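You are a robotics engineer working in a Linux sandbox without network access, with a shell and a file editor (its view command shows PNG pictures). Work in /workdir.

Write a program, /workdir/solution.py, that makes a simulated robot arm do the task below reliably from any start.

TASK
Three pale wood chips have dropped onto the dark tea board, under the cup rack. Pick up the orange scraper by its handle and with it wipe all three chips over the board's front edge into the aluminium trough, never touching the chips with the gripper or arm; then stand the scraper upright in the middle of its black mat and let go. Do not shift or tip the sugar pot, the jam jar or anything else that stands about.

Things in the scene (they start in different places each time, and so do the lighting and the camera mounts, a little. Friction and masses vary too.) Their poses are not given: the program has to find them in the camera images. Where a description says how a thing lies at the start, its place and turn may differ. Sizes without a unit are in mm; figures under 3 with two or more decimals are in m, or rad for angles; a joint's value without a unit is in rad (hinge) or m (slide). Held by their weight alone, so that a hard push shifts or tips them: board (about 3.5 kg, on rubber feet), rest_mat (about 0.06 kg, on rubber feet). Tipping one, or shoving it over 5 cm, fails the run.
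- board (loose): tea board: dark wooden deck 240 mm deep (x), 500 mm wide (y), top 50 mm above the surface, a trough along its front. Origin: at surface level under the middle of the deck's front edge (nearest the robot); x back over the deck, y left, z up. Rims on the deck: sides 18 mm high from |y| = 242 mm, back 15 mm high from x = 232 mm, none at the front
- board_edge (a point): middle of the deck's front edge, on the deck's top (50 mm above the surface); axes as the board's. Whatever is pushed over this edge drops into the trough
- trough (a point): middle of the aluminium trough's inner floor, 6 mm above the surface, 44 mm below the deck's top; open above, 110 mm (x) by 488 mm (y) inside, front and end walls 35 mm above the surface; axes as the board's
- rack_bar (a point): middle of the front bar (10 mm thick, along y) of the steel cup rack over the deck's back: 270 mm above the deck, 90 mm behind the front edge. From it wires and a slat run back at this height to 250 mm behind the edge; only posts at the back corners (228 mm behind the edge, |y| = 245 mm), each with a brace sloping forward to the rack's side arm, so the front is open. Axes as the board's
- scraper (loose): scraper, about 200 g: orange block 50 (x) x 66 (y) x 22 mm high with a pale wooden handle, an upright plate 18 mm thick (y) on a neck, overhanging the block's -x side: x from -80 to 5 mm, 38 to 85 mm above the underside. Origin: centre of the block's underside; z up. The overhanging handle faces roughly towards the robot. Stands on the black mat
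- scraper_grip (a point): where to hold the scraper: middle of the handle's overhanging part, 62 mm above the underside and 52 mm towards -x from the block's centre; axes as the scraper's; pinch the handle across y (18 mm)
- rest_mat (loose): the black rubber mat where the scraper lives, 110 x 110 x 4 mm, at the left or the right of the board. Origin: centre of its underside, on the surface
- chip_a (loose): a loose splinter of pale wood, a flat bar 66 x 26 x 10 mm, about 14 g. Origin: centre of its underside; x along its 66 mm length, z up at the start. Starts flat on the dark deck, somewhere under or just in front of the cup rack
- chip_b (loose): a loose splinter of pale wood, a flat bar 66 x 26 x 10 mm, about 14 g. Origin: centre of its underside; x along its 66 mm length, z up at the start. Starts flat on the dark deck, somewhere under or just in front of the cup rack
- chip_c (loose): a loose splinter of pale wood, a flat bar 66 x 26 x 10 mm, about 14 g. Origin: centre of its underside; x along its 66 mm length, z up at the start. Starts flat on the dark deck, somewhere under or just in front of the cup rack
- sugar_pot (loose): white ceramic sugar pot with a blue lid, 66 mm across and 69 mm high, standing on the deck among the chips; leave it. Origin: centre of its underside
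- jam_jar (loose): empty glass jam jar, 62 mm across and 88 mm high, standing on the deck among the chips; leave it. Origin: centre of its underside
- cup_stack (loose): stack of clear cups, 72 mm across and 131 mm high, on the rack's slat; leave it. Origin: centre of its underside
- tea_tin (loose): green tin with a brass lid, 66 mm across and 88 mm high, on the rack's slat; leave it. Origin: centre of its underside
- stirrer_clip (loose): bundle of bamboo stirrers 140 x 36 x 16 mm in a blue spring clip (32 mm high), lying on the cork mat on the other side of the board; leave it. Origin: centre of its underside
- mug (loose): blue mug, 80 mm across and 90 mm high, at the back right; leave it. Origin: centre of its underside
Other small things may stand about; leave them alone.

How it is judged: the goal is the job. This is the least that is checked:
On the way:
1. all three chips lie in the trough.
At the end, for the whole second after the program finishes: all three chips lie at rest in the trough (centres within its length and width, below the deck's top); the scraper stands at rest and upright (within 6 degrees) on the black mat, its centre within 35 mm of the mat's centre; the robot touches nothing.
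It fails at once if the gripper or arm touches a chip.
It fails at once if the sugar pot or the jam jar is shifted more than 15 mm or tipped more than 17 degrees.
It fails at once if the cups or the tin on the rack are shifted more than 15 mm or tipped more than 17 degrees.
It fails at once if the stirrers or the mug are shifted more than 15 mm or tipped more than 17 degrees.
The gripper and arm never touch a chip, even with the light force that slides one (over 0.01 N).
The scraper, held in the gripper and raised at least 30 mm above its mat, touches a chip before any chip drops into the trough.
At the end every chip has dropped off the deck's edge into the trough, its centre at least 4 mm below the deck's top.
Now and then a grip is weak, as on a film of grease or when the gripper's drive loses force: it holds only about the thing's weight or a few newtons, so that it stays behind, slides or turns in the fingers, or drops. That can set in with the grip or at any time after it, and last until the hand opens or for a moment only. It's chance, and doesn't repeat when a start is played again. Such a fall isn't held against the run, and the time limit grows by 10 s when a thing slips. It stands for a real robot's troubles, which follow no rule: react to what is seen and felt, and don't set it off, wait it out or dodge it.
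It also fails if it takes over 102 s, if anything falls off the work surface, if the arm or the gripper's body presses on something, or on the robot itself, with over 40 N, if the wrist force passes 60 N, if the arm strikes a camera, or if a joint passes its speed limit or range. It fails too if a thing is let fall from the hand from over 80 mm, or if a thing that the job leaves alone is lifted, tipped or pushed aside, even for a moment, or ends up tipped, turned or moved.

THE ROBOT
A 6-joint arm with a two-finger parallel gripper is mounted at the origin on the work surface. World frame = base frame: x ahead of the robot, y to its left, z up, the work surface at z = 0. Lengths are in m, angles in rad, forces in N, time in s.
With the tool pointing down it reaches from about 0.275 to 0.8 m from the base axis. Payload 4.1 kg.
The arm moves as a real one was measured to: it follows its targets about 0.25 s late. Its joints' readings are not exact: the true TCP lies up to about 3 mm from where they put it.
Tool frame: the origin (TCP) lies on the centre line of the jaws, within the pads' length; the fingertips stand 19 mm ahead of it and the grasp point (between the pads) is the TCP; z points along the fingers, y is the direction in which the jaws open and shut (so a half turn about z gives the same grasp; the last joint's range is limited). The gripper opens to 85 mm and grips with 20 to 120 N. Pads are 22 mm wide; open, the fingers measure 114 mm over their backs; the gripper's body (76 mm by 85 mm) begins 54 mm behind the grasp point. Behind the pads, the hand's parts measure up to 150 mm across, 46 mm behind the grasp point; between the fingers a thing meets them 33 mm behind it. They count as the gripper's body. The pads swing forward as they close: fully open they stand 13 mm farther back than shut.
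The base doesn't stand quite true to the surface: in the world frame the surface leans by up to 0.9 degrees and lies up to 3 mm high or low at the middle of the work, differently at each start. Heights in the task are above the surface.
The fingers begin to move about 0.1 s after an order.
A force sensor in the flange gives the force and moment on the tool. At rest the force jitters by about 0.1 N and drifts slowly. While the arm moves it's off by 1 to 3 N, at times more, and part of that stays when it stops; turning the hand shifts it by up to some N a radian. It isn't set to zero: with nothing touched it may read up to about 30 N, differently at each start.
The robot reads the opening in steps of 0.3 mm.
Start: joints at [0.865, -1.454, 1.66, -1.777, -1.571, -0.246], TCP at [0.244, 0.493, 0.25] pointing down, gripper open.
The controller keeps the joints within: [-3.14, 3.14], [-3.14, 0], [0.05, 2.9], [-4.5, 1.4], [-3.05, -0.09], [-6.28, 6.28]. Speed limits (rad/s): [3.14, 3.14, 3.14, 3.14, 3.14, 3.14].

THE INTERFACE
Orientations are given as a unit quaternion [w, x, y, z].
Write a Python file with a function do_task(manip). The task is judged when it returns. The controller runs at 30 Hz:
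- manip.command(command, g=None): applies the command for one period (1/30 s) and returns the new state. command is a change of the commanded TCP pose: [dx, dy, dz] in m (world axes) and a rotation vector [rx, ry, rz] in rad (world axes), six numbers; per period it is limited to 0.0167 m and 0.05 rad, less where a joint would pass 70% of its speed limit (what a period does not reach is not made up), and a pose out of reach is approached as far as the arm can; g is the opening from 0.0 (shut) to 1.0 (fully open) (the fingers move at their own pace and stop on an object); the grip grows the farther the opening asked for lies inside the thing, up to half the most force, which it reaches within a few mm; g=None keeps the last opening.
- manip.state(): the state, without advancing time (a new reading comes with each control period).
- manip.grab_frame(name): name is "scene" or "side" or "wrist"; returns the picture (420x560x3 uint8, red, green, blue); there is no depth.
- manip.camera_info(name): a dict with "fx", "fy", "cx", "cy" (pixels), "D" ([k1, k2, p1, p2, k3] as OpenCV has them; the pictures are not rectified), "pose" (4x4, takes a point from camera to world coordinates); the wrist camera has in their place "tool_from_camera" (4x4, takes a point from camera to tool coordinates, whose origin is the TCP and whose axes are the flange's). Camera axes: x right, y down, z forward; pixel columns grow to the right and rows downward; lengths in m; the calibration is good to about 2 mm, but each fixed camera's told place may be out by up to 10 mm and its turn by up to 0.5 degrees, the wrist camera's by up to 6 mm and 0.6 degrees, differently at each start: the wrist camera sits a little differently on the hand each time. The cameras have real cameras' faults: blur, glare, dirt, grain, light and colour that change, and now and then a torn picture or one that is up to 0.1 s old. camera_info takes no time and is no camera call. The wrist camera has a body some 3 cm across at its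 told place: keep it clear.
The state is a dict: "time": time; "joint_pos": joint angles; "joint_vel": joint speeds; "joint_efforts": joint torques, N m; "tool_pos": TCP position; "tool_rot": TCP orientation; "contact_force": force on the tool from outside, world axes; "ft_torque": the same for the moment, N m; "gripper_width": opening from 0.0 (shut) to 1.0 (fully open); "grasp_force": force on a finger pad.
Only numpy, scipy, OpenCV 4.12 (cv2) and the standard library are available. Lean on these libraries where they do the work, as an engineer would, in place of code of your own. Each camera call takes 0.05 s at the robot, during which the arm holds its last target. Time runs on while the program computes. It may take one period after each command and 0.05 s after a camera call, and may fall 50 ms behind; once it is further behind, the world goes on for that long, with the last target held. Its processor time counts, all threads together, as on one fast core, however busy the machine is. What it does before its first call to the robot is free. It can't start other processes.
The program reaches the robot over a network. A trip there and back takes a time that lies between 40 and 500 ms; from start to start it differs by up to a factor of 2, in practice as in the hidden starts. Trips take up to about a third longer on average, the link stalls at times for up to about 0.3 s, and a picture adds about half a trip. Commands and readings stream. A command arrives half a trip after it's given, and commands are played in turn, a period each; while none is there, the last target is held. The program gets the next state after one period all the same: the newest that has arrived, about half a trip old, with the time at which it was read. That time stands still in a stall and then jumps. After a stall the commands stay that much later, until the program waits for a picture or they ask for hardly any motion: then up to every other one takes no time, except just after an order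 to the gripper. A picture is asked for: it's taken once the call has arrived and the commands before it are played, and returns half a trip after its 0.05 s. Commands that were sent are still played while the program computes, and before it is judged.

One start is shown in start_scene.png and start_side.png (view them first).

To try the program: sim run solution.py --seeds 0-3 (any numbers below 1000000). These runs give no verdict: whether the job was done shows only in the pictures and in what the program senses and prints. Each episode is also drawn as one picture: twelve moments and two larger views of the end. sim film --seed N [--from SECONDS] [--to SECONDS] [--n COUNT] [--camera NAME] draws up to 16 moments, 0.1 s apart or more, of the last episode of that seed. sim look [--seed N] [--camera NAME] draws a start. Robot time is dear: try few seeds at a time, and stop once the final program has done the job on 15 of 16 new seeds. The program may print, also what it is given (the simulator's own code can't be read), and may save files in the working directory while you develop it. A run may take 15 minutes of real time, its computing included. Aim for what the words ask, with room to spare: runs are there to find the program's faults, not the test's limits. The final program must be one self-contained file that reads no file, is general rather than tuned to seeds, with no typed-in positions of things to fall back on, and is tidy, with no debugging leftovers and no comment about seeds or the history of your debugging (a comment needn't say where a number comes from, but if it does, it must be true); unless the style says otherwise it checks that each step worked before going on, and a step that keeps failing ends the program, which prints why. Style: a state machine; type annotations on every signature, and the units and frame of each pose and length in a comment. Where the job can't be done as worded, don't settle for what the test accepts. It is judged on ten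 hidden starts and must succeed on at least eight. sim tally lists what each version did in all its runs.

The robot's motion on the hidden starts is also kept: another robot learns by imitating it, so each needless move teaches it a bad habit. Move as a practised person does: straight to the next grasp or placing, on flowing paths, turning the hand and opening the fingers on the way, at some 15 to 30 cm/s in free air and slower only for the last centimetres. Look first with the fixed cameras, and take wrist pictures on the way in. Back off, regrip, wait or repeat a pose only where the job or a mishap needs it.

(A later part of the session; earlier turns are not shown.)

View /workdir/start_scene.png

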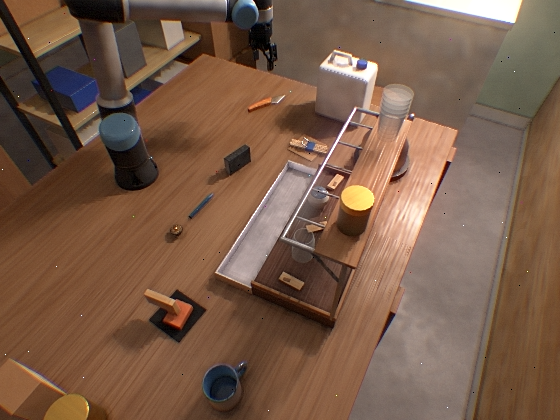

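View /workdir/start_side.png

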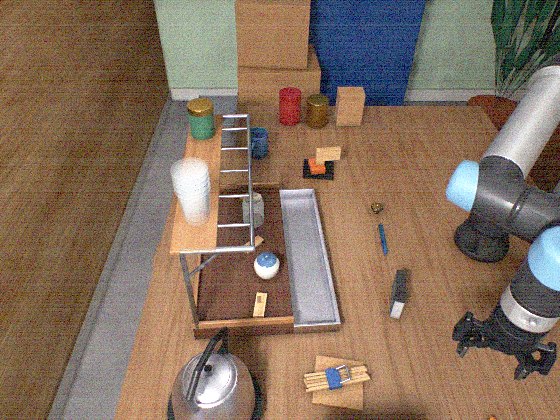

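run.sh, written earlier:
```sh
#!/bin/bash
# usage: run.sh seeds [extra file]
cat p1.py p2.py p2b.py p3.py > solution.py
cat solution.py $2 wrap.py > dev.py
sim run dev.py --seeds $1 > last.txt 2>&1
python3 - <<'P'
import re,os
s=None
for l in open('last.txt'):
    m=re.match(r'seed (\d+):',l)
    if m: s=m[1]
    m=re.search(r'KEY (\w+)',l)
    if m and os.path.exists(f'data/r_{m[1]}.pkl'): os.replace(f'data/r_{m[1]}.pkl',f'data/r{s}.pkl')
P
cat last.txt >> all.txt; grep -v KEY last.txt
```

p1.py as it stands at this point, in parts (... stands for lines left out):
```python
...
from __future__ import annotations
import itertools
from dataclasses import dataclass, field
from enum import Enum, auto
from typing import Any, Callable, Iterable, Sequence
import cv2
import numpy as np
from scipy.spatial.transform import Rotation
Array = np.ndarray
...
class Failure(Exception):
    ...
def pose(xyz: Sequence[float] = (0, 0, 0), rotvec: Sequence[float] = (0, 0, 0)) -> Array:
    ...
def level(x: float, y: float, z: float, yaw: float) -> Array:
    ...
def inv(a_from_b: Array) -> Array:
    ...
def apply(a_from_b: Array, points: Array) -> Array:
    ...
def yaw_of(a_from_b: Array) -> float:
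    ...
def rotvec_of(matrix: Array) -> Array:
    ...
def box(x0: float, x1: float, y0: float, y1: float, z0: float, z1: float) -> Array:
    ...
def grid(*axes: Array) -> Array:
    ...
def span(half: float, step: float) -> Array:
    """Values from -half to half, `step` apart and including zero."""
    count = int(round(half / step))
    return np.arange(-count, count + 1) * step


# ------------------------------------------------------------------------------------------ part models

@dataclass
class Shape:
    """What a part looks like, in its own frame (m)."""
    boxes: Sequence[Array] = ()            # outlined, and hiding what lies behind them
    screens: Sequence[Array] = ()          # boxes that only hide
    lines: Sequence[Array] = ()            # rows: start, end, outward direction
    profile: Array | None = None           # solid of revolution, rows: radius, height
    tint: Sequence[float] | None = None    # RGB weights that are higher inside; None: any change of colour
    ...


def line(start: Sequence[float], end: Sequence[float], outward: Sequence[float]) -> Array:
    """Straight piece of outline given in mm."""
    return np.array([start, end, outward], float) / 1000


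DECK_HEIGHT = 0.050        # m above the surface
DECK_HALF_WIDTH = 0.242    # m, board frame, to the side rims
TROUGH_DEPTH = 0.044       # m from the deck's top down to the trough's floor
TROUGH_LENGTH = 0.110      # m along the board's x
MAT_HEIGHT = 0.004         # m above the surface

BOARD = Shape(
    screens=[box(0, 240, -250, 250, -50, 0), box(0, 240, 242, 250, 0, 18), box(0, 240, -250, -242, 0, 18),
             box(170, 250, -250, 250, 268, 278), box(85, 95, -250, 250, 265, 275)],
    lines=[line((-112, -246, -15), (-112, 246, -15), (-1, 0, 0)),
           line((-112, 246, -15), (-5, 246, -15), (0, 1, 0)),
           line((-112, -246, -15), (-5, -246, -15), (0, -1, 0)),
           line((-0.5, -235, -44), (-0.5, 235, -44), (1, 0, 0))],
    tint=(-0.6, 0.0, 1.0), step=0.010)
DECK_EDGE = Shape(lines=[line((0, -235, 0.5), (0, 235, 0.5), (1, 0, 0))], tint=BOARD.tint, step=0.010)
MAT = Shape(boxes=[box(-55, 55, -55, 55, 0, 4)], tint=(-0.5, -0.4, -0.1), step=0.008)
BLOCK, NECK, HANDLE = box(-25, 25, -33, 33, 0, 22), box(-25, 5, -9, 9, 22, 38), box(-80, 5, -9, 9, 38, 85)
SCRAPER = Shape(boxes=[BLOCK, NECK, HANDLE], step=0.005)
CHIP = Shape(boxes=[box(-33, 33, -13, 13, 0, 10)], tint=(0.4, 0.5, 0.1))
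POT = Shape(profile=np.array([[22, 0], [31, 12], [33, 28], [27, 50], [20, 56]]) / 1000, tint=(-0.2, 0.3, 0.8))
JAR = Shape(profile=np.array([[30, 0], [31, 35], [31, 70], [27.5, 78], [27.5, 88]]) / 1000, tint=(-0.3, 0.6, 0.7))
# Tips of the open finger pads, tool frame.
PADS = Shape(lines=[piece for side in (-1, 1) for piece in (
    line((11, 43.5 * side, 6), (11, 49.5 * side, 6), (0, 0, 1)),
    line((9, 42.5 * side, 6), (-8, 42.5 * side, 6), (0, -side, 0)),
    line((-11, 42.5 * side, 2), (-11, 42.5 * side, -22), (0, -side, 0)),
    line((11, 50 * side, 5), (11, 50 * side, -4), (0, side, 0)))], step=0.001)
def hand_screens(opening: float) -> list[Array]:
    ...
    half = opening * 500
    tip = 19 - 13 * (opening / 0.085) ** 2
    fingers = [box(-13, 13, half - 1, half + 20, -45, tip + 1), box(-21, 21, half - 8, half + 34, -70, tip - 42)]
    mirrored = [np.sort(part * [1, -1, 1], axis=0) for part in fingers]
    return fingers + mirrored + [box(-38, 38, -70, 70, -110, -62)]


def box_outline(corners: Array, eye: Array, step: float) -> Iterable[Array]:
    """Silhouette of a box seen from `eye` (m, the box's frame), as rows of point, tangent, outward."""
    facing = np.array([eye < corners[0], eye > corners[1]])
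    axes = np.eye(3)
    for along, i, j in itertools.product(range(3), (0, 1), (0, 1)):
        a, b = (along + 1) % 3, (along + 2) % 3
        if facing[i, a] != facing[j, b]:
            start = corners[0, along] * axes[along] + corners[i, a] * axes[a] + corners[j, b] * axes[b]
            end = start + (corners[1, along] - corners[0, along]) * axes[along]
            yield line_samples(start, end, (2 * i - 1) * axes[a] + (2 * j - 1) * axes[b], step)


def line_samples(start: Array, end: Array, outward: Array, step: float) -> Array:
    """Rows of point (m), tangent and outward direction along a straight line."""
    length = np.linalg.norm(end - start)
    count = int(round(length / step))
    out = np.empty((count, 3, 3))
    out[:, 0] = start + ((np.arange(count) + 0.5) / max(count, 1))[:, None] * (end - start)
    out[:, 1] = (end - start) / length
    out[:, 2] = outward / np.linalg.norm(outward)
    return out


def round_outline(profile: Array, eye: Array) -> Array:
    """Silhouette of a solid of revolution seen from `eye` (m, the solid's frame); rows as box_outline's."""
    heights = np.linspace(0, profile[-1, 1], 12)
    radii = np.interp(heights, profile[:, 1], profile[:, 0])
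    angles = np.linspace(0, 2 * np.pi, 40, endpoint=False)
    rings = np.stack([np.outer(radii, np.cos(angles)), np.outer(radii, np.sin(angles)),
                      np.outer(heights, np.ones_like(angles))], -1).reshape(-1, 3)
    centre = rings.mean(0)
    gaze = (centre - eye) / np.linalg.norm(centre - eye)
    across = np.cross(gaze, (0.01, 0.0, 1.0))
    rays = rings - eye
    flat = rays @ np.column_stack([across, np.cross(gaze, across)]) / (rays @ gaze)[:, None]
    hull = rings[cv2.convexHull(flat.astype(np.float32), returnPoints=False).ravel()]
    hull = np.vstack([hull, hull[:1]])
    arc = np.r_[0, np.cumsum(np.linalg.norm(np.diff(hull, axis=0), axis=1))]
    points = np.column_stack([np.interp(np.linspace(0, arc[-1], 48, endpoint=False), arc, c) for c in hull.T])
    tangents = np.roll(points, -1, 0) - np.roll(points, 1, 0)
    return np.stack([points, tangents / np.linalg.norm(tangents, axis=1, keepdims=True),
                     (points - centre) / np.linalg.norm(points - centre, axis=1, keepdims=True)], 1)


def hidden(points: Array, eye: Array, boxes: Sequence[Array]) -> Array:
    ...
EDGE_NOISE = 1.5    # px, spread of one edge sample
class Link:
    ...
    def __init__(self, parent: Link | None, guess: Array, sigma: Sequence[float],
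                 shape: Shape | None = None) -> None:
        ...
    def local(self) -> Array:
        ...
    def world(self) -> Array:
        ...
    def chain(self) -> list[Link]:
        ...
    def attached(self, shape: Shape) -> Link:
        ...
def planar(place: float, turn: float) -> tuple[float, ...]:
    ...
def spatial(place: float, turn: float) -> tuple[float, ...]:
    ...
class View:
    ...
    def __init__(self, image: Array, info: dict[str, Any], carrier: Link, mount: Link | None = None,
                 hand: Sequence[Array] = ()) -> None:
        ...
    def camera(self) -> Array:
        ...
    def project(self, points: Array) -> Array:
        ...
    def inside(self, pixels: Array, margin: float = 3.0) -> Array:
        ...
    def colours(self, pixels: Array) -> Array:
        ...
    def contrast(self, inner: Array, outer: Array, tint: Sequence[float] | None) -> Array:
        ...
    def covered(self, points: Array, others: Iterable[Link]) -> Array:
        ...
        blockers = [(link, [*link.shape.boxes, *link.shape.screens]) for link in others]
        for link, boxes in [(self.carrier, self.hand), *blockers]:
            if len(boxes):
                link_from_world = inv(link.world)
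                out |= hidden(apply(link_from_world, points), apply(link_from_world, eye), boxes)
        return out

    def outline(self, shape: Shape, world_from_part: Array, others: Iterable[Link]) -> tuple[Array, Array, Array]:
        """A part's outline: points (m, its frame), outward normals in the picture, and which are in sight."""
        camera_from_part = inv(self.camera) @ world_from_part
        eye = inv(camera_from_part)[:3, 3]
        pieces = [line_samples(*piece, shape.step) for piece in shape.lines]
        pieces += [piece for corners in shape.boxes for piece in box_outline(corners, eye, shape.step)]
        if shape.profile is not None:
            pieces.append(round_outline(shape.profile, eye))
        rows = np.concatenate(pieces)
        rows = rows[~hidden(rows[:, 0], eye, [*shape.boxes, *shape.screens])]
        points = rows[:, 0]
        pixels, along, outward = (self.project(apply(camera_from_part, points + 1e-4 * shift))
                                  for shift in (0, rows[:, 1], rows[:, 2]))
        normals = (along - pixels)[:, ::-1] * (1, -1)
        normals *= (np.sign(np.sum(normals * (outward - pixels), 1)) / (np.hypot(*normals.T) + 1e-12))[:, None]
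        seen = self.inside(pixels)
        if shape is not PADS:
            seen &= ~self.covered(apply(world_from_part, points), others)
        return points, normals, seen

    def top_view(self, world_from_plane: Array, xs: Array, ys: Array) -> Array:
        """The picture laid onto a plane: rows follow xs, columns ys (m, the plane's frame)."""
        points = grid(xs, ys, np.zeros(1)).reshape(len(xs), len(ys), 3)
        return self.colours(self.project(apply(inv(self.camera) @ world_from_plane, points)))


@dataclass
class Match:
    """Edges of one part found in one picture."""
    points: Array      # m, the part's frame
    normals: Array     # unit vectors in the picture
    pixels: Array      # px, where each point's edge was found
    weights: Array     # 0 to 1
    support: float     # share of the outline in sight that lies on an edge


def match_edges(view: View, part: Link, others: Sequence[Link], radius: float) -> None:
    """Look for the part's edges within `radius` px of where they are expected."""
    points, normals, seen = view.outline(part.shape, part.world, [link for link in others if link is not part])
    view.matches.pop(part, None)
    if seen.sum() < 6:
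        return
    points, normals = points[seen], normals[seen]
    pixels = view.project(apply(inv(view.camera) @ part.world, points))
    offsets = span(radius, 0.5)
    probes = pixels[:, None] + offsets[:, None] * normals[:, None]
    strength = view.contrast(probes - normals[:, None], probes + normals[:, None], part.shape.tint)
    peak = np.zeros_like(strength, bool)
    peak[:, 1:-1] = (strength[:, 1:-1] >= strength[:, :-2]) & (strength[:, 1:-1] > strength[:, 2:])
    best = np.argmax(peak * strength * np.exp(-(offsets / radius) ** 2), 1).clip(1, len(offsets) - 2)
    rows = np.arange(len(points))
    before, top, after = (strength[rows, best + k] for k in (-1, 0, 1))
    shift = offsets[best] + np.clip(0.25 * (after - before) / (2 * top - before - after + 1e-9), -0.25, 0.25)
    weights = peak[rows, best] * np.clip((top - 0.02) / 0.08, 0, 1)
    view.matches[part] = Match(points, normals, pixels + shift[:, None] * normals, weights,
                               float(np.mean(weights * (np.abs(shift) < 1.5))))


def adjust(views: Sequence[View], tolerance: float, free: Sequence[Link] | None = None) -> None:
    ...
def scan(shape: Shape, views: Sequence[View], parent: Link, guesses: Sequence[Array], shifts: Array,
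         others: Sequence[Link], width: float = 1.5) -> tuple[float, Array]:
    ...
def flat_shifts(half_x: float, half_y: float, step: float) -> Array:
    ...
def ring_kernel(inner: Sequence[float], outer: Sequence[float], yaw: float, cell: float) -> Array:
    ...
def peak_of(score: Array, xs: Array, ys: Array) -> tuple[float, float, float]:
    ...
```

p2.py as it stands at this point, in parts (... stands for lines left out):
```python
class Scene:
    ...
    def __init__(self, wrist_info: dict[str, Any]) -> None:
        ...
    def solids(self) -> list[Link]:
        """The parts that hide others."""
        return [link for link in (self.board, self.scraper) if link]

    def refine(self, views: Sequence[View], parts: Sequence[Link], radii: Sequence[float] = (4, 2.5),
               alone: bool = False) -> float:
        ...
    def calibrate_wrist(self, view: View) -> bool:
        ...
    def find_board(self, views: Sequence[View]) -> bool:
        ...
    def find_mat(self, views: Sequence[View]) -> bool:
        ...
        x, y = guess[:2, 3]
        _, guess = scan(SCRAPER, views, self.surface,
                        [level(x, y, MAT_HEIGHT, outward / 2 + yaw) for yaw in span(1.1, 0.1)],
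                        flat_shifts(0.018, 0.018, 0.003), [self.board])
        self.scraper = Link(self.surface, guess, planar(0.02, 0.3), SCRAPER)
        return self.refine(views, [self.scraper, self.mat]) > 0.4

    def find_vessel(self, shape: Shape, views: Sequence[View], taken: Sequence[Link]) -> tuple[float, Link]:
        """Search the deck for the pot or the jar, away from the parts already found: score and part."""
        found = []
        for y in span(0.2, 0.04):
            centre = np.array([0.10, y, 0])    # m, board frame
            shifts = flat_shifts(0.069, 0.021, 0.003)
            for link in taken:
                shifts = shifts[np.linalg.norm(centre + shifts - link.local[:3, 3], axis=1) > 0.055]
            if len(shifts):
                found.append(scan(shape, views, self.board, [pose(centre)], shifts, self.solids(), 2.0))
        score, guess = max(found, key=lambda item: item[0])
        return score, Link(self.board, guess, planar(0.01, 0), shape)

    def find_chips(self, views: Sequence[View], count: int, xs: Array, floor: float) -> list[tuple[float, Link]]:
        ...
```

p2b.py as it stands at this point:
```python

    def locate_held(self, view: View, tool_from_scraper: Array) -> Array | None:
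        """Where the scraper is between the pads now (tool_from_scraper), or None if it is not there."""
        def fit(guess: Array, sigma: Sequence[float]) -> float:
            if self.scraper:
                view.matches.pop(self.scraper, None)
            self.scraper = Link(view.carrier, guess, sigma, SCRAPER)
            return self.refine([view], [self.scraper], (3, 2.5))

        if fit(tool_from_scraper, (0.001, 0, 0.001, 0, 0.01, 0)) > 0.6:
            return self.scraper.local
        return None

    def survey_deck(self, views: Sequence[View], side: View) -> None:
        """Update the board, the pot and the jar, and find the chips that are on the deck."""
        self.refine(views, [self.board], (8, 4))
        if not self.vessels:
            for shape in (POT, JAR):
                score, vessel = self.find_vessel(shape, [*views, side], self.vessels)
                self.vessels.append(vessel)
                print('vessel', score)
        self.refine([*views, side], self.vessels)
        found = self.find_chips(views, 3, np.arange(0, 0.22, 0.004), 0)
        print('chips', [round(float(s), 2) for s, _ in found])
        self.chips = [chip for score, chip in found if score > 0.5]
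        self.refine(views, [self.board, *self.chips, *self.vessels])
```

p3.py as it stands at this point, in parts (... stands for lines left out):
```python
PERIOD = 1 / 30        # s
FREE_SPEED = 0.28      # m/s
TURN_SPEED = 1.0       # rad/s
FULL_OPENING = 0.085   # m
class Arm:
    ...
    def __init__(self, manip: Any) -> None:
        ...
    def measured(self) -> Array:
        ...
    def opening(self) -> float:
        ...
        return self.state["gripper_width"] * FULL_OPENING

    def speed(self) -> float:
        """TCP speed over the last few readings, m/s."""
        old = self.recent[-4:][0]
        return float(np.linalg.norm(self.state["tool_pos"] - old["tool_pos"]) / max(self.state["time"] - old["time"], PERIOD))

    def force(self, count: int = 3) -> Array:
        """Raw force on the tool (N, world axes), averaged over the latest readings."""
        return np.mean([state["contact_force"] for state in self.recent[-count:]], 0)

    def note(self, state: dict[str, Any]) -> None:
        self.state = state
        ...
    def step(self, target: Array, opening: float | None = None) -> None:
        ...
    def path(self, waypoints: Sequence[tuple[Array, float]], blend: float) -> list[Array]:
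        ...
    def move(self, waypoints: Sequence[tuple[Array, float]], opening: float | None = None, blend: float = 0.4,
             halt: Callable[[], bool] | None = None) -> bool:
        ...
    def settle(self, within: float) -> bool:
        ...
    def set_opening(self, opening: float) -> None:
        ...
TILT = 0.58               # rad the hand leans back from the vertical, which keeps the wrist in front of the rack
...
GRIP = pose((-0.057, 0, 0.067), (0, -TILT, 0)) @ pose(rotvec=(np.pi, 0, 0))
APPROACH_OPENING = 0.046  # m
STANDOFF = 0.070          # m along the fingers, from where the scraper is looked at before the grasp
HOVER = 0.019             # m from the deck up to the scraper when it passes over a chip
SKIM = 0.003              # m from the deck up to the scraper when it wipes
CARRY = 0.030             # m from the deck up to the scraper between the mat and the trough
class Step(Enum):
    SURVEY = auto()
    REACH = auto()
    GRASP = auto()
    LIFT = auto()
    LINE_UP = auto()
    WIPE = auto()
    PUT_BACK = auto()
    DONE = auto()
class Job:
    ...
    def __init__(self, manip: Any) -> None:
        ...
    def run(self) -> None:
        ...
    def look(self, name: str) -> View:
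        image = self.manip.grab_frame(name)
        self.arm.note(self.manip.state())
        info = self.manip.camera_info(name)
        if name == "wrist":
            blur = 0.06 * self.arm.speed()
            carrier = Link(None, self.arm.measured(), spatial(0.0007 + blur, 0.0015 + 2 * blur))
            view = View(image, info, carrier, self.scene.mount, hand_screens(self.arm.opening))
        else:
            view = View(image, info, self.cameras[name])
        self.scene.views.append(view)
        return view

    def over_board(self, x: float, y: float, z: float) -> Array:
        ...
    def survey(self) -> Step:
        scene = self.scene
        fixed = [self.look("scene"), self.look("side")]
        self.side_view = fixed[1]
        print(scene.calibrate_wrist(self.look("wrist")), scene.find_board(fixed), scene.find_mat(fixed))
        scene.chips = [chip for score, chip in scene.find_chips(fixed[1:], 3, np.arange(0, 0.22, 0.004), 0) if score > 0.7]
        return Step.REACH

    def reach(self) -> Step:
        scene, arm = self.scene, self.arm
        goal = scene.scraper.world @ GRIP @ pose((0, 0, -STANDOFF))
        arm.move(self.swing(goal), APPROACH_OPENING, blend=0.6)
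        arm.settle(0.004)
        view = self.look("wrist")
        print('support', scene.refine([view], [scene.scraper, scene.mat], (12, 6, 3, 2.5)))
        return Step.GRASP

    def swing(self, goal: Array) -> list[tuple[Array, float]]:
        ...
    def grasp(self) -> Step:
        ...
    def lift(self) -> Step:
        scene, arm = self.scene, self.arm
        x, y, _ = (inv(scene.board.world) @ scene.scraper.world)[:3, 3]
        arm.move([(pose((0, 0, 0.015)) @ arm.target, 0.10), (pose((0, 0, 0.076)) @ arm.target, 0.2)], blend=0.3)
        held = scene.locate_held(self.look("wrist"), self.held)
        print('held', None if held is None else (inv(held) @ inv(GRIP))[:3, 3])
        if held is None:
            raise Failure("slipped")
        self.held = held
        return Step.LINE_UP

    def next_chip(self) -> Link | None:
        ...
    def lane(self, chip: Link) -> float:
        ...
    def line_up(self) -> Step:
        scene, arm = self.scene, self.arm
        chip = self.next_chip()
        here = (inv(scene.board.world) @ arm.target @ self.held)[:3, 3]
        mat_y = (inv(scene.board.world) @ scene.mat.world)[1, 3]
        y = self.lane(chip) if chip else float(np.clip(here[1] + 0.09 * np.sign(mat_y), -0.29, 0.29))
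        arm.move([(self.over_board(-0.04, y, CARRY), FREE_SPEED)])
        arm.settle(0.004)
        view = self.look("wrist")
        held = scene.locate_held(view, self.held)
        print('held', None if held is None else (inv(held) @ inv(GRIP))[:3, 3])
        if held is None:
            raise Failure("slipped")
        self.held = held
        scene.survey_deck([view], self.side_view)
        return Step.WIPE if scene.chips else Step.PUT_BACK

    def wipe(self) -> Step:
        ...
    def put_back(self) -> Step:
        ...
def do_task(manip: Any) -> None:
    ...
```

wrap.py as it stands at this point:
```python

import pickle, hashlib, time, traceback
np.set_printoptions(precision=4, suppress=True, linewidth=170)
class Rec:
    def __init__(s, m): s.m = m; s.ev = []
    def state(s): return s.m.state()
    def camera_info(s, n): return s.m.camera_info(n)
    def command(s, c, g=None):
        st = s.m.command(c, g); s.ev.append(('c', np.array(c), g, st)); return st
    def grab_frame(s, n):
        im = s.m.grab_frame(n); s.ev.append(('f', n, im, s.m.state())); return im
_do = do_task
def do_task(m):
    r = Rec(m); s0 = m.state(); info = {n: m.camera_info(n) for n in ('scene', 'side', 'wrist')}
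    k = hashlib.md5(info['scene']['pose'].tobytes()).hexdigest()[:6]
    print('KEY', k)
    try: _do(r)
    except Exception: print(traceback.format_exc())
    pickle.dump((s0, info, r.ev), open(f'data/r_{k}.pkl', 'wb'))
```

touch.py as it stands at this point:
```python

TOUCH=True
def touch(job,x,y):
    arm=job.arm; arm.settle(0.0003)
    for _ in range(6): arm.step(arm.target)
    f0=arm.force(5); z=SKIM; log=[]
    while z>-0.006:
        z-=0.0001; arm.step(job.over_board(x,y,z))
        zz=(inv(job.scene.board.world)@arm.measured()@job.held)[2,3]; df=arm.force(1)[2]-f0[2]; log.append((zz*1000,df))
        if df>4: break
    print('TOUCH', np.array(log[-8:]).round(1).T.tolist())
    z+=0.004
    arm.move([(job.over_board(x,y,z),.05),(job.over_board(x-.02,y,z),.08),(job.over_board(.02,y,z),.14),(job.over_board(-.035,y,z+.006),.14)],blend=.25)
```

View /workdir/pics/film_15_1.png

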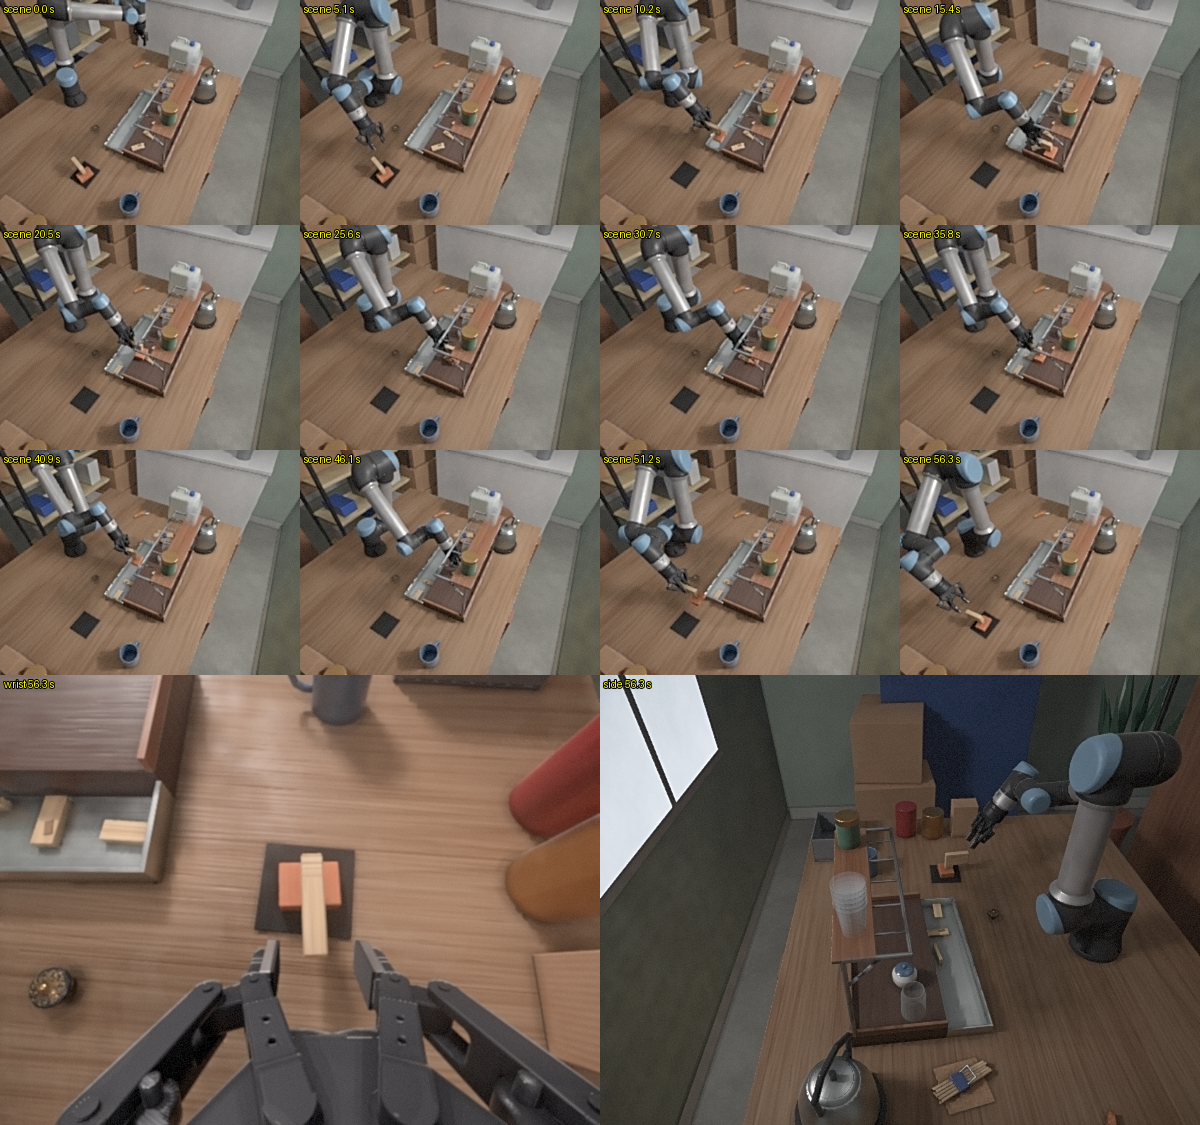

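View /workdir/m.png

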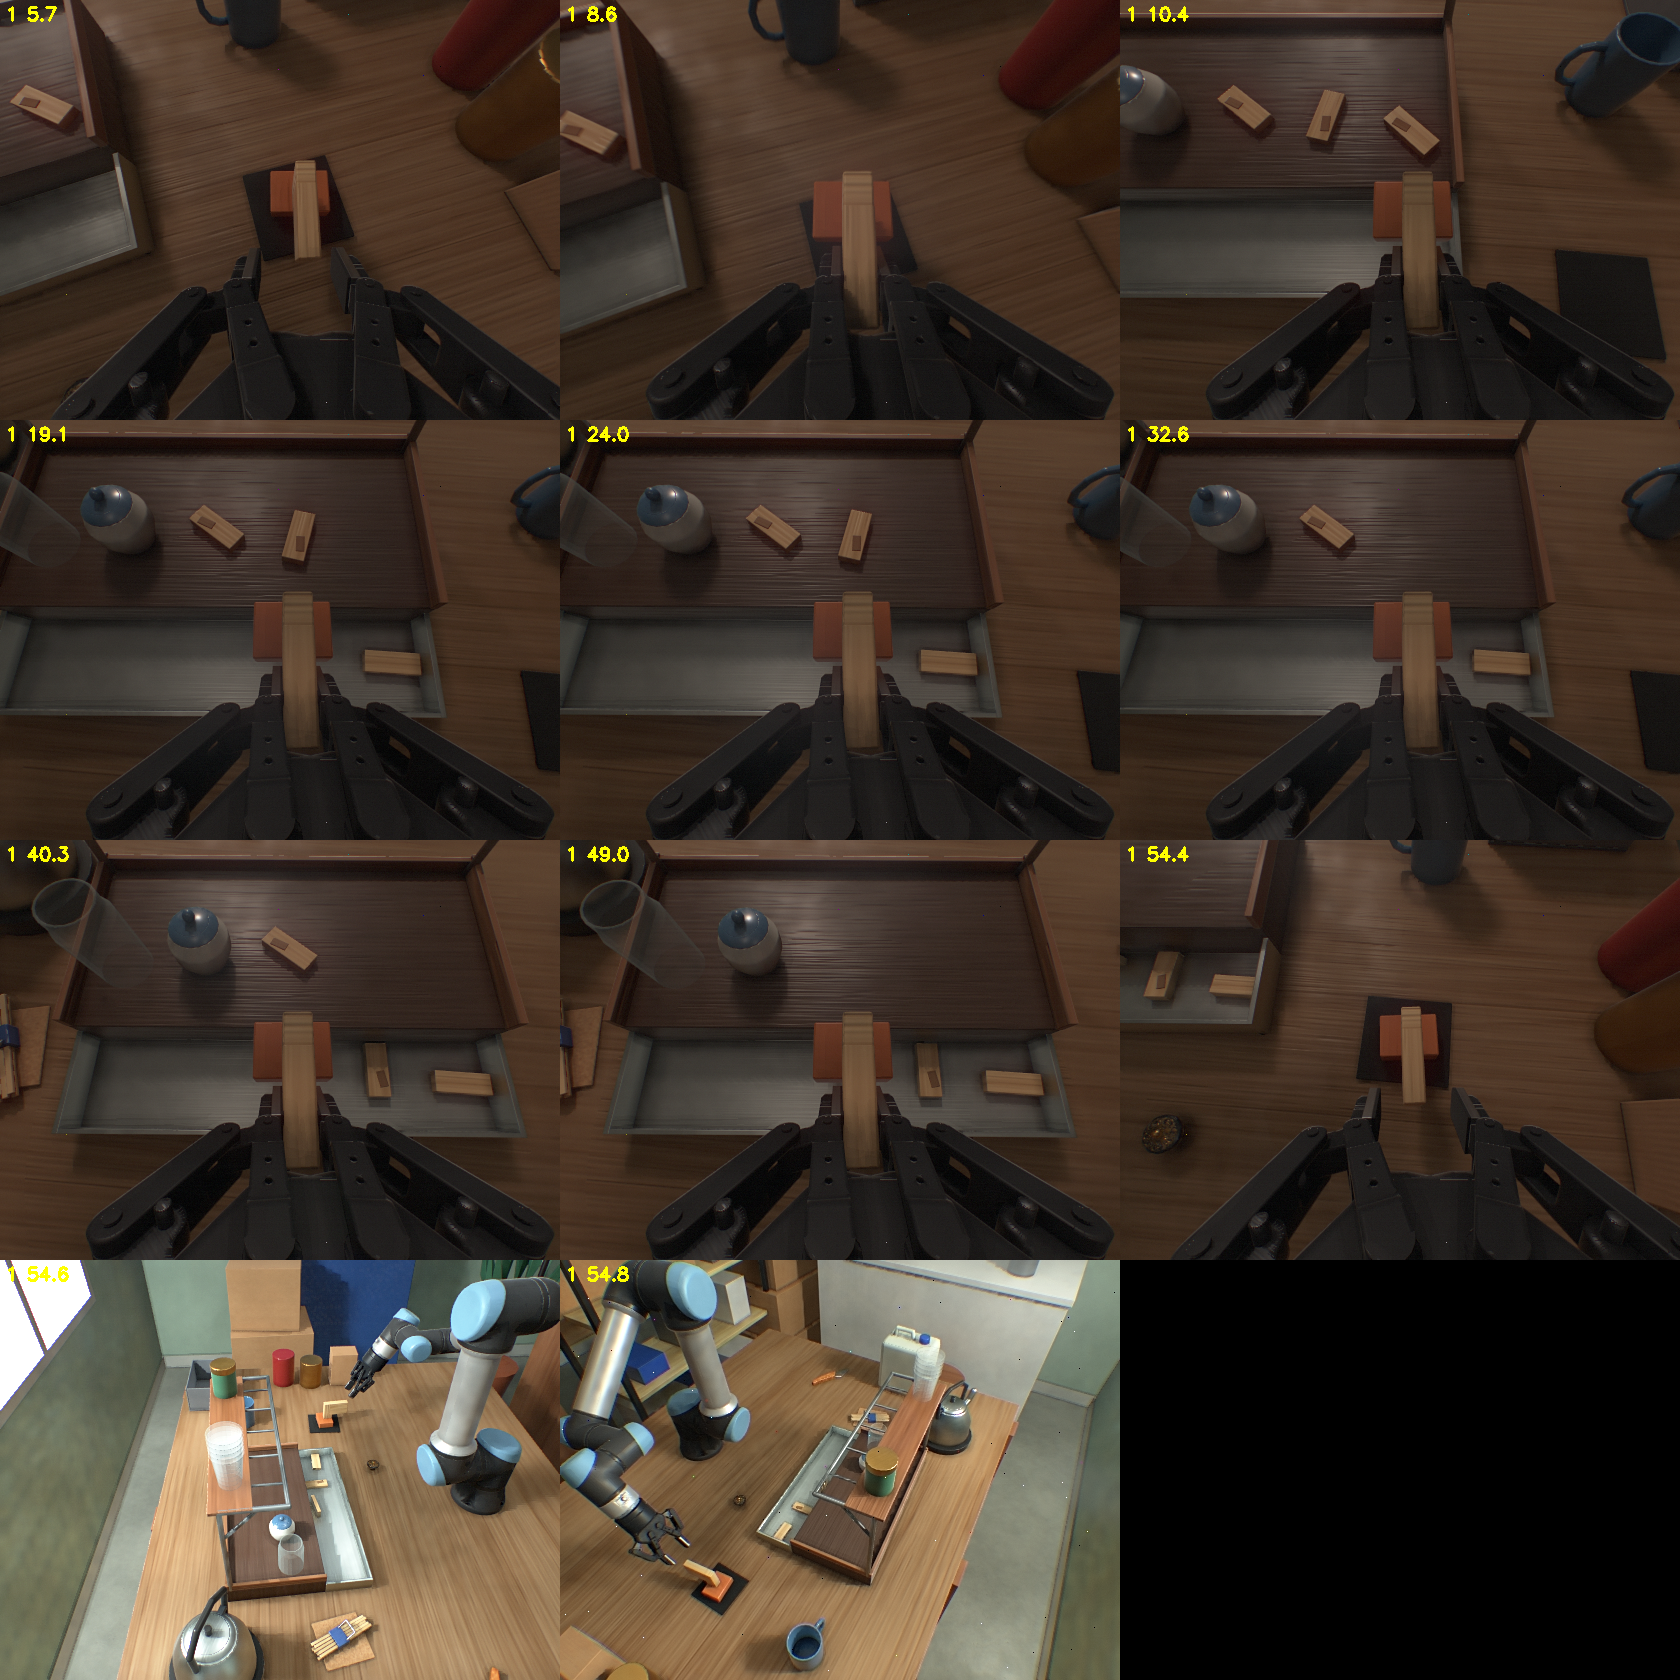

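```bash
cd /workdir; python3 - <<'E'
s=open('p1.py').read()
def rep(a,b):
    global s
    assert a in s,a
    s=s.replace(a,b)
rep('''def box_outline(corners: Array, eye: Array, step: float) -> Iterable[Array]:
    """Silhouette of a box seen from `eye` (m, the box's frame), as rows of point, tangent, outward."""
    facing = np.array([eye < corners[0], eye > corners[1]])
    axes = np.eye(3)
    for along, i, j in itertools.product(range(3), (0, 1), (0, 1)):
        a, b = (along + 1) % 3, (along + 2) % 3
        if facing[i, a] != facing[j, b]:
            start = corners[0, along] * axes[along] + corners[i, a] * axes[a] + corners[j, b] * axes[b]
            end = start + (corners[1, along] - corners[0, along]) * axes[along]
            yield line_samples(start, end, (2 * i - 1) * axes[a] + (2 * j - 1) * axes[b], step)


''','')
rep('''def line_samples(start: Array, end: Array, outward: Array, step: float) -> Array:
    """Rows of point (m), tangent and outward direction along a straight line."""
    length = np.linalg.norm(end - start)
    count = int(round(length / step))
    out = np.empty((count, 3, 3))
    out[:, 0] = start + ((np.arange(count) + 0.5) / max(count, 1))[:, None] * (end - start)
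    out[:, 1] = (end - start) / length
    out[:, 2] = outward / np.linalg.norm(outward)
    return out


''','')
a=s.index('@dataclass\nclass Shape');b=s.index('DECK_HEIGHT =')
s=s[:a]+'''def line_samples(start: Array, end: Array, face: Array, other_face: Array, step: float) -> Array:
    """Samples along an edge, `step` m apart: rows of point (m), tangent, and the normals of its two faces."""
    length = np.linalg.norm(end - start)
    count = int(round(length / step))
    points = start + ((np.arange(count) + 0.5) / max(count, 1))[:, None] * (end - start)
    return np.stack(np.broadcast_arrays(points, (end - start) / length, face, other_face), 1)


def box_samples(corners: Array, step: float) -> Iterable[Array]:
    """Samples of a box's twelve edges, as line_samples gives them; a level face comes second."""
    axes = np.eye(3)
    for (along, a, b), i, j in itertools.product(((0, 1, 2), (1, 0, 2), (2, 0, 1)), (0, 1), (0, 1)):
        start = corners[0, along] * axes[along] + corners[i, a] * axes[a] + corners[j, b] * axes[b]
        end = start + (corners[1, along] - corners[0, along]) * axes[along]
        yield line_samples(start, end, (2 * i - 1) * axes[a], (2 * j - 1) * axes[b], step)


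def line(start: Sequence[float], end: Sequence[float], outward: Sequence[float]) -> Array:
    """Straight piece of outline; its ends are given in mm."""
    return np.array([np.divide(start, 1000), np.divide(end, 1000), outward])


@dataclass
class Shape:
    """What a part looks like, in its own frame (m)."""
    boxes: Sequence[Array] = ()            # outlined, and hiding what lies behind them
    screens: Sequence[Array] = ()          # boxes that only hide
    lines: Sequence[Array] = ()            # outline pieces that show from all sides
    profile: Array | None = None           # solid of revolution, rows: radius, height
    tint: Sequence[float] | None = None    # RGB weights that are higher inside; None: any change of colour
    step: float = 0.006                    # m between outline samples
    creased: bool = False                  # whether the top face stands out from the sides

    def __post_init__(self) -> None:
        pieces = [line_samples(start, end, outward, np.zeros(3), self.step) for start, end, outward in self.lines]
        pieces += [piece for corners in self.boxes for piece in box_samples(corners, self.step)]
        self.samples = np.concatenate(pieces) if pieces else np.empty((0, 4, 3))

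    def outline(self, eye: Array, creases: bool) -> tuple[Array, Array, Array]:
        """Points (m), tangents and outward directions of the edges seen from `eye` (m)."""
        if self.profile is not None:
            return round_outline(self.profile, eye)
        points, tangents, face, other_face = self.samples.transpose(1, 0, 2)
        first, second = (np.sum((eye - points) * normal, 1) > 0 for normal in (face, other_face))
        crease = first & second & (other_face[:, 2] > 0) & (creases and self.creased)
        keep = np.flatnonzero((first != second) | crease | ~other_face.any(1))
        keep = keep[~hidden(points[keep], eye, [*self.boxes, *self.screens])]
        return points[keep], tangents[keep], (face + np.where(crease[:, None], -other_face, other_face))[keep]


'''+s[b:]
rep('''def round_outline(profile: Array, eye: Array) -> Array:
    """Silhouette of a solid of revolution seen from `eye` (m, the solid's frame); rows as box_outline's."""''','''def round_outline(profile: Array, eye: Array) -> tuple[Array, Array, Array]:
    """Silhouette of a solid of revolution seen from `eye` (m, its frame), as Shape.outline gives it."""''')
rep('''    tangents = np.roll(points, -1, 0) - np.roll(points, 1, 0)
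    return np.stack([points, tangents / np.linalg.norm(tangents, axis=1, keepdims=True),
                     (points - centre) / np.linalg.norm(points - centre, axis=1, keepdims=True)], 1)
''','''    return points, np.roll(points, -1, 0) - np.roll(points, 1, 0), points - centre
''')
a=s.index('    def outline(self, shape: Shape, world_from_part');b=s.index('        normals = (along')
s=s[:a]+'''    def outline(self, shape: Shape, world_from_part: Array, others: Iterable[Link],
                creases: bool = False) -> tuple[Array, Array, Array]:
        """A part's outline: points (m, its frame), outward normals in the picture, and which are in sight."""
        camera_from_part = inv(self.camera) @ world_from_part
        points, tangents, outwards = shape.outline(inv(camera_from_part)[:3, 3], creases)
        pixels, along, outward = self.project(apply(camera_from_part, np.stack(
            [points, points + 1e-4 * tangents, points + 1e-4 * outwards])))
'''+s[b:]
rep('''def match_edges(view: View, part: Link, others: Sequence[Link], radius: float) -> None:
    """Look for the part's edges within `radius` px of where they are expected."""
    points, normals, seen = view.outline(part.shape, part.world, [link for link in others if link is not part])''','''def match_edges(view: View, part: Link, others: Sequence[Link], radius: float, shift: Array = np.eye(4)) -> None:
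    """Look for the part's edges within `radius` px of where its pose, moved by `shift` (world), puts them."""
    world_from_part = shift @ part.world
    others = [link for link in others if link is not part]
    points, normals, seen = view.outline(part.shape, world_from_part, others, creases=view.mount is not None)''')
rep("apply(inv(view.camera) @ part.world, points))\n    offsets","apply(inv(view.camera) @ world_from_part, points))\n    offsets")
rep("    shift = offsets[best] + np","    found = offsets[best] + np")
rep("pixels + shift[:, None] * normals, weights,\n                               float(np.mean(weights * (np.abs(shift) < 1.5))))","pixels + found[:, None] * normals, weights,\n                               float(np.mean(weights * (np.abs(found) < 1.5))))")
rep("HANDLE], step=0.005)","HANDLE], step=0.005, creased=True)")
rep("tint=(0.4, 0.5, 0.1))","tint=(0.4, 0.5, 0.1), creased=True)")
rep("[20, 56]]) / 1000, tint=(-0.2, 0.3, 0.8))","[20, 56]]) / 1000,\n            screens=[box(-29, 29, -29, 29, 0, 55)], tint=(-0.2, 0.3, 0.8))")
open('p1.py','w').write(s)

s=open('p2.py').read()
rep('return [link for link in (self.board, self.scraper) if link]','return [link for link in (self.board, self.scraper, *self.vessels) if link]')
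a=s.index('    def find_vessel(')
s=s[:a]
open('p2.py','w').write(s)
E
cat > p2b.py <<'E'
    def align(self, view: View, found: dict[Link, Array]) -> None:
        """Pull the fit towards where a search has found parts in a new picture (parent_from_part)."""
        for part, guess in found.items():
            match_edges(view, part, self.solids(), 3, part.parent.world @ guess @ inv(part.world))
        for tolerance in (30, 6, 2):
            adjust(self.views, tolerance)

    def confirm_scraper(self, view: View) -> bool:
        """Fix the standing scraper's pose from a close wrist picture."""
        turned = [self.scraper.local @ level(0, 0, 0, yaw) for yaw in span(0.1, 0.1)]
        score, guess = scan(SCRAPER, [view], self.surface, turned, flat_shifts(0.026, 0.026, 0.002), [self.board])
        print('scraper scan', score)
        self.align(view, {self.scraper: guess})
        return self.refine([view], [self.scraper, self.mat], (3, 2.5)) > 0.5

    def locate_held(self, view: View, tool_from_scraper: Array) -> Array | None:
        """Where the scraper is between the pads now (tool_from_scraper), or None if it is not there."""
        self.scraper = Link(view.carrier, tool_from_scraper, (0.001, 0, 0.001, 0, 0.01, 0), SCRAPER)
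        support = self.refine([view], [self.scraper], (3,))
        print('held support', support)
        return self.scraper.local if support > 0.5 else None

    def find_vessel(self, shape: Shape, views: Sequence[View], taken: Sequence[Link]) -> tuple[float, Array]:
        """Search the deck for the pot or the jar, away from other parts: score and board_from_part."""
        found = []
        for y in span(0.2, 0.05):
            centre = np.array([0.10, y, 0])    # m, board frame
            shifts = flat_shifts(0.069, 0.024, 0.003)
            for link in taken:
                shifts = shifts[np.linalg.norm(centre + shifts - link.local[:3, 3], axis=1) > 0.05]
            if len(shifts):
                found.append(scan(shape, views, self.board, [pose(centre)], shifts, [self.board, self.scraper], 2.0))
        return max(found, key=lambda item: item[0])

    def find_chips(self, view: View, xs: Array = np.arange(0.0, 0.22, 0.004), floor: float = 0.0) -> list[Array]:
        """Chips (board_from_chip) with centres among xs on a floor `floor` high (m, board frame), best first."""
        cell = xs[1] - xs[0]
        ys = span(0.232, cell)
        plane = self.board.world @ pose((0, 0, floor + 0.010))
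        top = view.top_view(plane, xs, ys)
        yellow = top @ np.float32([0.7, 0.7, -1.0]) / (np.median(top) + 25)
        pale = cv2.GaussianBlur(yellow, (0, 0), 0.008 / cell) - cv2.GaussianBlur(yellow, (0, 0), 0.03 / cell)
        coarse = grid(xs[::2], ys[::2], np.zeros(1))
        blind = view.covered(apply(plane, coarse), self.solids()).reshape(len(xs[::2]), -1)
        pale[np.kron(blind, np.ones((2, 2), bool))[:len(xs), :len(ys)]] = 0
        found: list[tuple[float, Array]] = []
        for _ in range(6):
            height, x, y = peak_of(pale, xs, ys)
            if height < 0.04:
                break
            guesses = [level(x, y, floor, yaw) for yaw in np.arange(10) * np.pi / 10]
            _, guess = scan(CHIP, [view], self.board, guesses, flat_shifts(0.016, 0.016, 0.004), self.solids(), 2.5)
            guesses = [guess @ level(0, 0, 0, yaw) for yaw in span(0.1, 0.1)]
            _, guess = scan(CHIP, [view], self.board, guesses, flat_shifts(0.004, 0.004, 0.002), self.solids())
            for centre in ((x, y), guess[:2, 3]):
                pale[np.hypot(xs[:, None] - centre[0], ys - centre[1]) < 0.038] = 0
            score = self.chip_likeness(view, guess)
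            print('   cand', round(height, 2), round(score, 2), (guess[:2, 3] * 1000).round())
            if score > 0.12 and all(np.linalg.norm(guess[:2, 3] - other[:2, 3]) > 0.03 for _, other in found):
                found.append((score, guess))
        return [guess for _, guess in sorted(found, key=lambda item: -item[0])[:3]]

    def chip_likeness(self, view: View, board_from_chip: Array) -> float:
        """How much brighter nearly all of a chip's top would be than nearly all of its surroundings."""
        face = grid(span(0.027, 0.0045), np.array([-0.008, 0.008]), np.array([0.010]))
        ring = np.vstack([grid(span(0.03, 0.006), np.array([-0.024, 0.024]), np.array([0.005])),
                          grid(np.array([-0.044, 0.044]), span(0.012, 0.006), np.array([0.005]))])
        levels = []
        for points, percentile in ((face, 30), (ring, 70)):
            points = apply(self.board.world @ board_from_chip, points)
            pixels = view.project(apply(inv(view.camera), points))
            seen = view.inside(pixels) & ~view.covered(points, self.solids())
            if seen.mean() < 0.5:
                return 0.0
            levels.append(np.percentile(view.colours(pixels[None, seen])[0] @ np.float32(CHIP.tint), percentile))
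        return float((levels[0] - levels[1]) / (np.mean(levels) + 25))

    def add_chip(self, board_from_chip: Array) -> Link:
        self.chips.append(Link(self.board, board_from_chip, planar(0.01, 0.3), CHIP))
        return self.chips[-1]

    def first_look_at_deck(self, side: View) -> None:
        """Find what the side camera can see of the pot, the chips and the jar."""
        self.vessels = [Link(self.board, self.find_vessel(POT, [side], [])[1], planar(0.01, 0), POT)]
        for guess in self.find_chips(side):
            self.add_chip(guess)
        guess = self.find_vessel(JAR, [side], [*self.vessels, *self.chips])[1]
        self.vessels.append(Link(self.board, guess, planar(0.01, 0), JAR))
        self.refine([side], [*self.chips, *self.vessels], (2.5,), alone=True)

    def survey_deck(self, view: View, side: View) -> list[Link]:
        """Update the deck from a wrist picture; returns the chips that it shows."""
        found: dict[Link, Array] = {}
        for guess in self.find_chips(view):
            chip = next((c for c in self.chips if np.linalg.norm(c.local[:2, 3] - guess[:2, 3]) < 0.03), None)
            if chip is None:
                chip = self.add_chip(guess)
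            elif abs(yaw_of(inv(chip.local) @ guess)) > np.pi / 2:
                guess = guess @ level(0, 0, 0, np.pi)
            found[chip] = guess
        self.align(view, found)
        self.refine([view], [self.board, *found, *self.vessels], (4, 2.5))
        for k, vessel in enumerate(self.vessels):
            match = view.matches.get(vessel)
            print('vessel', match and (len(match.points), round(match.support, 2)), (vessel.local[:2, 3] * 1000).round())
            if match and len(match.points) > 30 and match.support < 0.5:
                for old in self.views:
                    old.matches.pop(vessel, None)
                guess = self.find_vessel(vessel.shape, [view, side], [*found, *self.vessels[:k]])[1]
                self.vessels[k] = Link(self.board, guess, planar(0.01, 0), vessel.shape)
                self.refine([view, side], [self.vessels[k]], (3,), alone=True)
        return list(found)
E
python3 - <<'E'
s=open('/workdir/p3.py').read()
def rep(a,b):
    global s
    assert a in s,a
    s=s.replace(a,b)
rep("        scene.chips = [chip for score, chip in scene.find_chips(fixed[1:], 3, np.arange(0, 0.22, 0.004), 0) if score > 0.7]\n","        scene.first_look_at_deck(fixed[1])\n")
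rep("scene.refine([view], [scene.scraper, scene.mat], (12, 6, 3, 2.5))","scene.confirm_scraper(view)")
rep("        scene.survey_deck([view], self.side_view)\n","        scene.survey_deck(view, self.side_view)\n")
rep('''            blur = 0.06 * self.arm.speed()
            carrier = Link(None, self.arm.measured(), spatial(0.0007 + blur, 0.0015 + 2 * blur))
''','''            carrier = self.arm.pose_of_picture()
''')
rep('''    def force(self''','''    def pose_of_picture(self) -> Link:
        """The tool's pose when the last picture was taken, less certain along the way it was moving."""
        now = self.measured()
        lag = inv(now) @ self.target
        ahead = np.r_[lag[:3, 3], rotvec_of(lag)]    # m and rad, tool frame
        return Link(None, now @ pose(-0.3 * ahead[:3], -0.3 * ahead[3:]), np.add(spatial(0.0007, 0.0015), 0.5 * np.abs(ahead)))

    def force(self''')
s=s.replace("        self.held = held\n","")
open('/workdir/p3.py','w').write(s)
E
sed -i 's/    try: _do(r)/    r.k=k;r.h=(s0,info)\n    try: _do(r)/; s/st = s.m.command(c, g); s.ev.append((.c., np.array(c), g, st)); return st/st = s.m.command(c, g); s.ev.append(("c", np.array(c), g, st))\n        if st["time"]>70: raise RuntimeError("long")\n        return st/' wrap.py
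sed -i 's/while z>-0.006/while z>-0.009/; s/z-=0.0001;/z-=0.00015;/' touch.py
./run.sh 2-3 touch.py
```

```text
seed 2: ran (40.73 s, 1.84 s of it while the program computed)
  peaks (forces smoothed over 0.04 s; joint_speed as a share of its limit): {'wrist_N': 8.37, 'joint_speed': 0.29}
  printed:
      0.0 s  SURVEY
    True True True
       cand 0.42 0.51 [  94. -100.]
       cand 0.4 0.59 [58. -8.]
       cand 0.27 0.54 [ 80. 192.]
       cand 0.13 -0.05 [ 74. -62.]
       cand 0.12 -0.04 [ -16. -238.]
       cand 0.08 0.0 [  92. -216.]
      0.6 s  REACH
    scraper scan 0.8073600836559734
    support True
      6.1 s  GRASP
    opening 0.017199063231850116
      7.9 s  LIFT
    held support 0.8813024163246155
    held [ 0.0004 -0.      0.0004]
      8.9 s  LINE_UP
    held support 0.8890895843505859
    held [ 0.0001 -0.      0.0007]
       cand 0.6 0.51 [ 88. 210.]
       cand 0.52 0.55 [64. -2.]
       cand 0.49 0.48 [100. -98.]
       cand 0.2 0.0 [-10. -88.]
       cand 0.18 0.43 [ 92. -92.]
       cand 0.07 0.0 [ 16. 192.]
    vessel (48, 0.81) [  77. -191.]
    vessel (48, 0.86) [94. 98.]
     11.0 s  WIPE
    TOUCH [[-1.6, -1.7, -1.7, -1.8, -1.8, -1.8, -1.9, -1.9], [-0.5, 0.3, 1.2, 1.5, 2.9, 3.3, 3.9, 5.3]]
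     16.8 s  LINE_UP
    held support 0.8992305397987366
    held [0.0004 0.     0.0008]
       cand 0.65 0.53 [ 84. 202.]
       cand 0.51 0.52 [62. -6.]
       cand 0.16 0.0 [ -4. -18.]
       cand 0.1 -0.04 [182. 200.]
       cand 0.08 0.03 [ 14. 180.]
       cand 0.04 -0.02 [162. 200.]
    vessel (48, 0.83) [  77. -192.]
    vessel (48, 0.93) [93. 97.]
     18.3 s  WIPE
    TOUCH [[-2.6, -2.6, -2.7, -2.7, -2.8, -2.9, -2.9, -3.0], [1.6, 1.6, 2.4, 2.6, 3.2, 3.9, 4.0, 4.7]]
     24.1 s  LINE_UP
    held support 0.8882966637611389
    held [0.0007 0.     0.0008]
       cand 0.68 0.6 [ 82. 200.]
       cand 0.28 0.0 [ -8. 188.]
       cand 0.09 -0.01 [178. 206.]
       cand 0.07 0.02 [180.  16.]
       cand 0.06 0.03 [148.  94.]
       cand 0.05 0.0 [118.  54.]
    vessel None [  77. -192.]
    vessel (48, 0.97) [93. 96.]
     25.9 s  WIPE
    TOUCH [[-3.6, -3.7, -3.8, -3.8, -3.9, -3.9, -4.0, -4.1], [0.1, 1.1, 1.6, 2.1, 3.0, 3.0, 3.7, 4.4]]
     32.1 s  LINE_UP
    held support 0.8928965926170349
    held [0.0008 0.     0.0007]
       cand 0.31 0.0 [ -2. 102.]
       cand 0.11 -0.0 [182. 202.]
       cand 0.1 0.03 [ 14. 182.]
       cand 0.09 -0.0 [146. 202.]
       cand 0.09 -0.0 [ 68. 202.]
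       cand 0.05 0.05 [186.  56.]
    vessel (18, 0.89) [  77. -192.]
    vessel (48, 0.94) [93. 96.]
     33.6 s  PUT_BACK
seed 3: ran (38.18 s, 1.87 s of it while the program computed)
  peaks (forces smoothed over 0.04 s; joint_speed as a share of its limit): {'wrist_N': 8.56, 'joint_speed': 0.28}
  printed:
      0.0 s  SURVEY
    True True True
       cand 0.57 0.64 [  80. -102.]
       cand 0.54 0.73 [ 88. 192.]
       cand 0.52 0.54 [  92. -198.]
       cand 0.14 0.0 [92. -4.]
       cand 0.12 0.36 [ 72. 214.]
       cand 0.1 0.0 [ 64. -28.]
      0.5 s  REACH
    scraper scan 0.7772691439738316
    support True
      5.4 s  GRASP
    opening 0.017199063231850116
      7.2 s  LIFT
    held support 0.8927298784255981
    held [-0.0003 -0.      0.0012]
      8.2 s  LINE_UP
    held support 0.8554944396018982
    held [-0.0004 -0.      0.0014]
       cand 0.44 0.57 [ 84. -96.]
       cand 0.41 0.57 [ 100. -196.]
       cand 0.18 0.0 [  -6. -198.]
       cand 0.09 -0.02 [144. -12.]
       cand 0.07 -0.01 [190.  36.]
       cand 0.07 0.0 [   4. -216.]
    vessel (48, 0.19) [82. -1.]
    vessel (17, 0.6) [96. 92.]
      9.7 s  WIPE
    TOUCH [[0.1, 0.1, 0.0, 0.0, -0.0, -0.0, -0.1, -0.1], [-0.1, 1.3, 1.5, 2.3, 3.2, 3.7, 4.0, 5.3]]
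     15.3 s  LINE_UP
    held support 0.9224416613578796
    held [-0.0001 -0.      0.0015]
       cand 0.65 0.52 [ 92. 204.]
       cand 0.48 0.55 [ 82. -96.]
       cand 0.31 0.0 [ -10. -106.]
       cand 0.1 0.0 [130.  -4.]
       cand 0.09 -0.07 [186. -12.]
       cand 0.07 0.0 [136.  40.]
    vessel (48, 0.9) [86.  1.]
    vessel (48, 0.87) [96. 96.]
     16.7 s  WIPE
    TOUCH [[-0.2, -0.3, -0.4, -0.5, -0.5, -0.6, -0.6, -0.6], [0.2, 0.6, 0.9, 1.8, 2.3, 3.4, 3.5, 4.6]]
     22.1 s  LINE_UP
    held support 0.9169636964797974
    held [ 0.0002 -0.      0.0013]
       cand 0.64 0.71 [ 86. 204.]
       cand 0.34 0.0 [-10. 174.]
       cand 0.19 0.52 [ 76. 212.]
       cand 0.09 0.0 [116. -70.]
       cand 0.08 -0.03 [188. -64.]
       cand 0.07 -0.09 [196. 194.]
    vessel (48, 0.9) [86.  2.]
    vessel (48, 0.95) [96. 97.]
     24.2 s  WIPE
    TOUCH [[-1.3, -1.5, -1.5, -1.6, -1.7, -1.7, -1.8, -1.8], [0.1, 0.8, 1.2, 1.9, 2.2, 2.6, 3.4, 4.1]]
     30.1 s  LINE_UP
    held support 0.9176808595657349
    held [0.0003 0.     0.0011]
       cand 0.36 0.0 [-12.  86.]
       cand 0.09 0.0 [120. -56.]
       cand 0.09 -0.0 [186. -46.]
       cand 0.07 -0.02 [180. 210.]
       cand 0.07 -0.01 [ 86. 210.]
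       cand 0.06 0.02 [ 32. 210.]
    vessel (48, 0.9) [86.  2.]
    vessel (48, 0.95) [96. 97.]
     31.4 s  PUT_BACK
seed 2 drawn, picture: /workdir/pics/film_17_2.png
seed 3 drawn, picture: /workdir/pics/film_17_3.png
2 run
```

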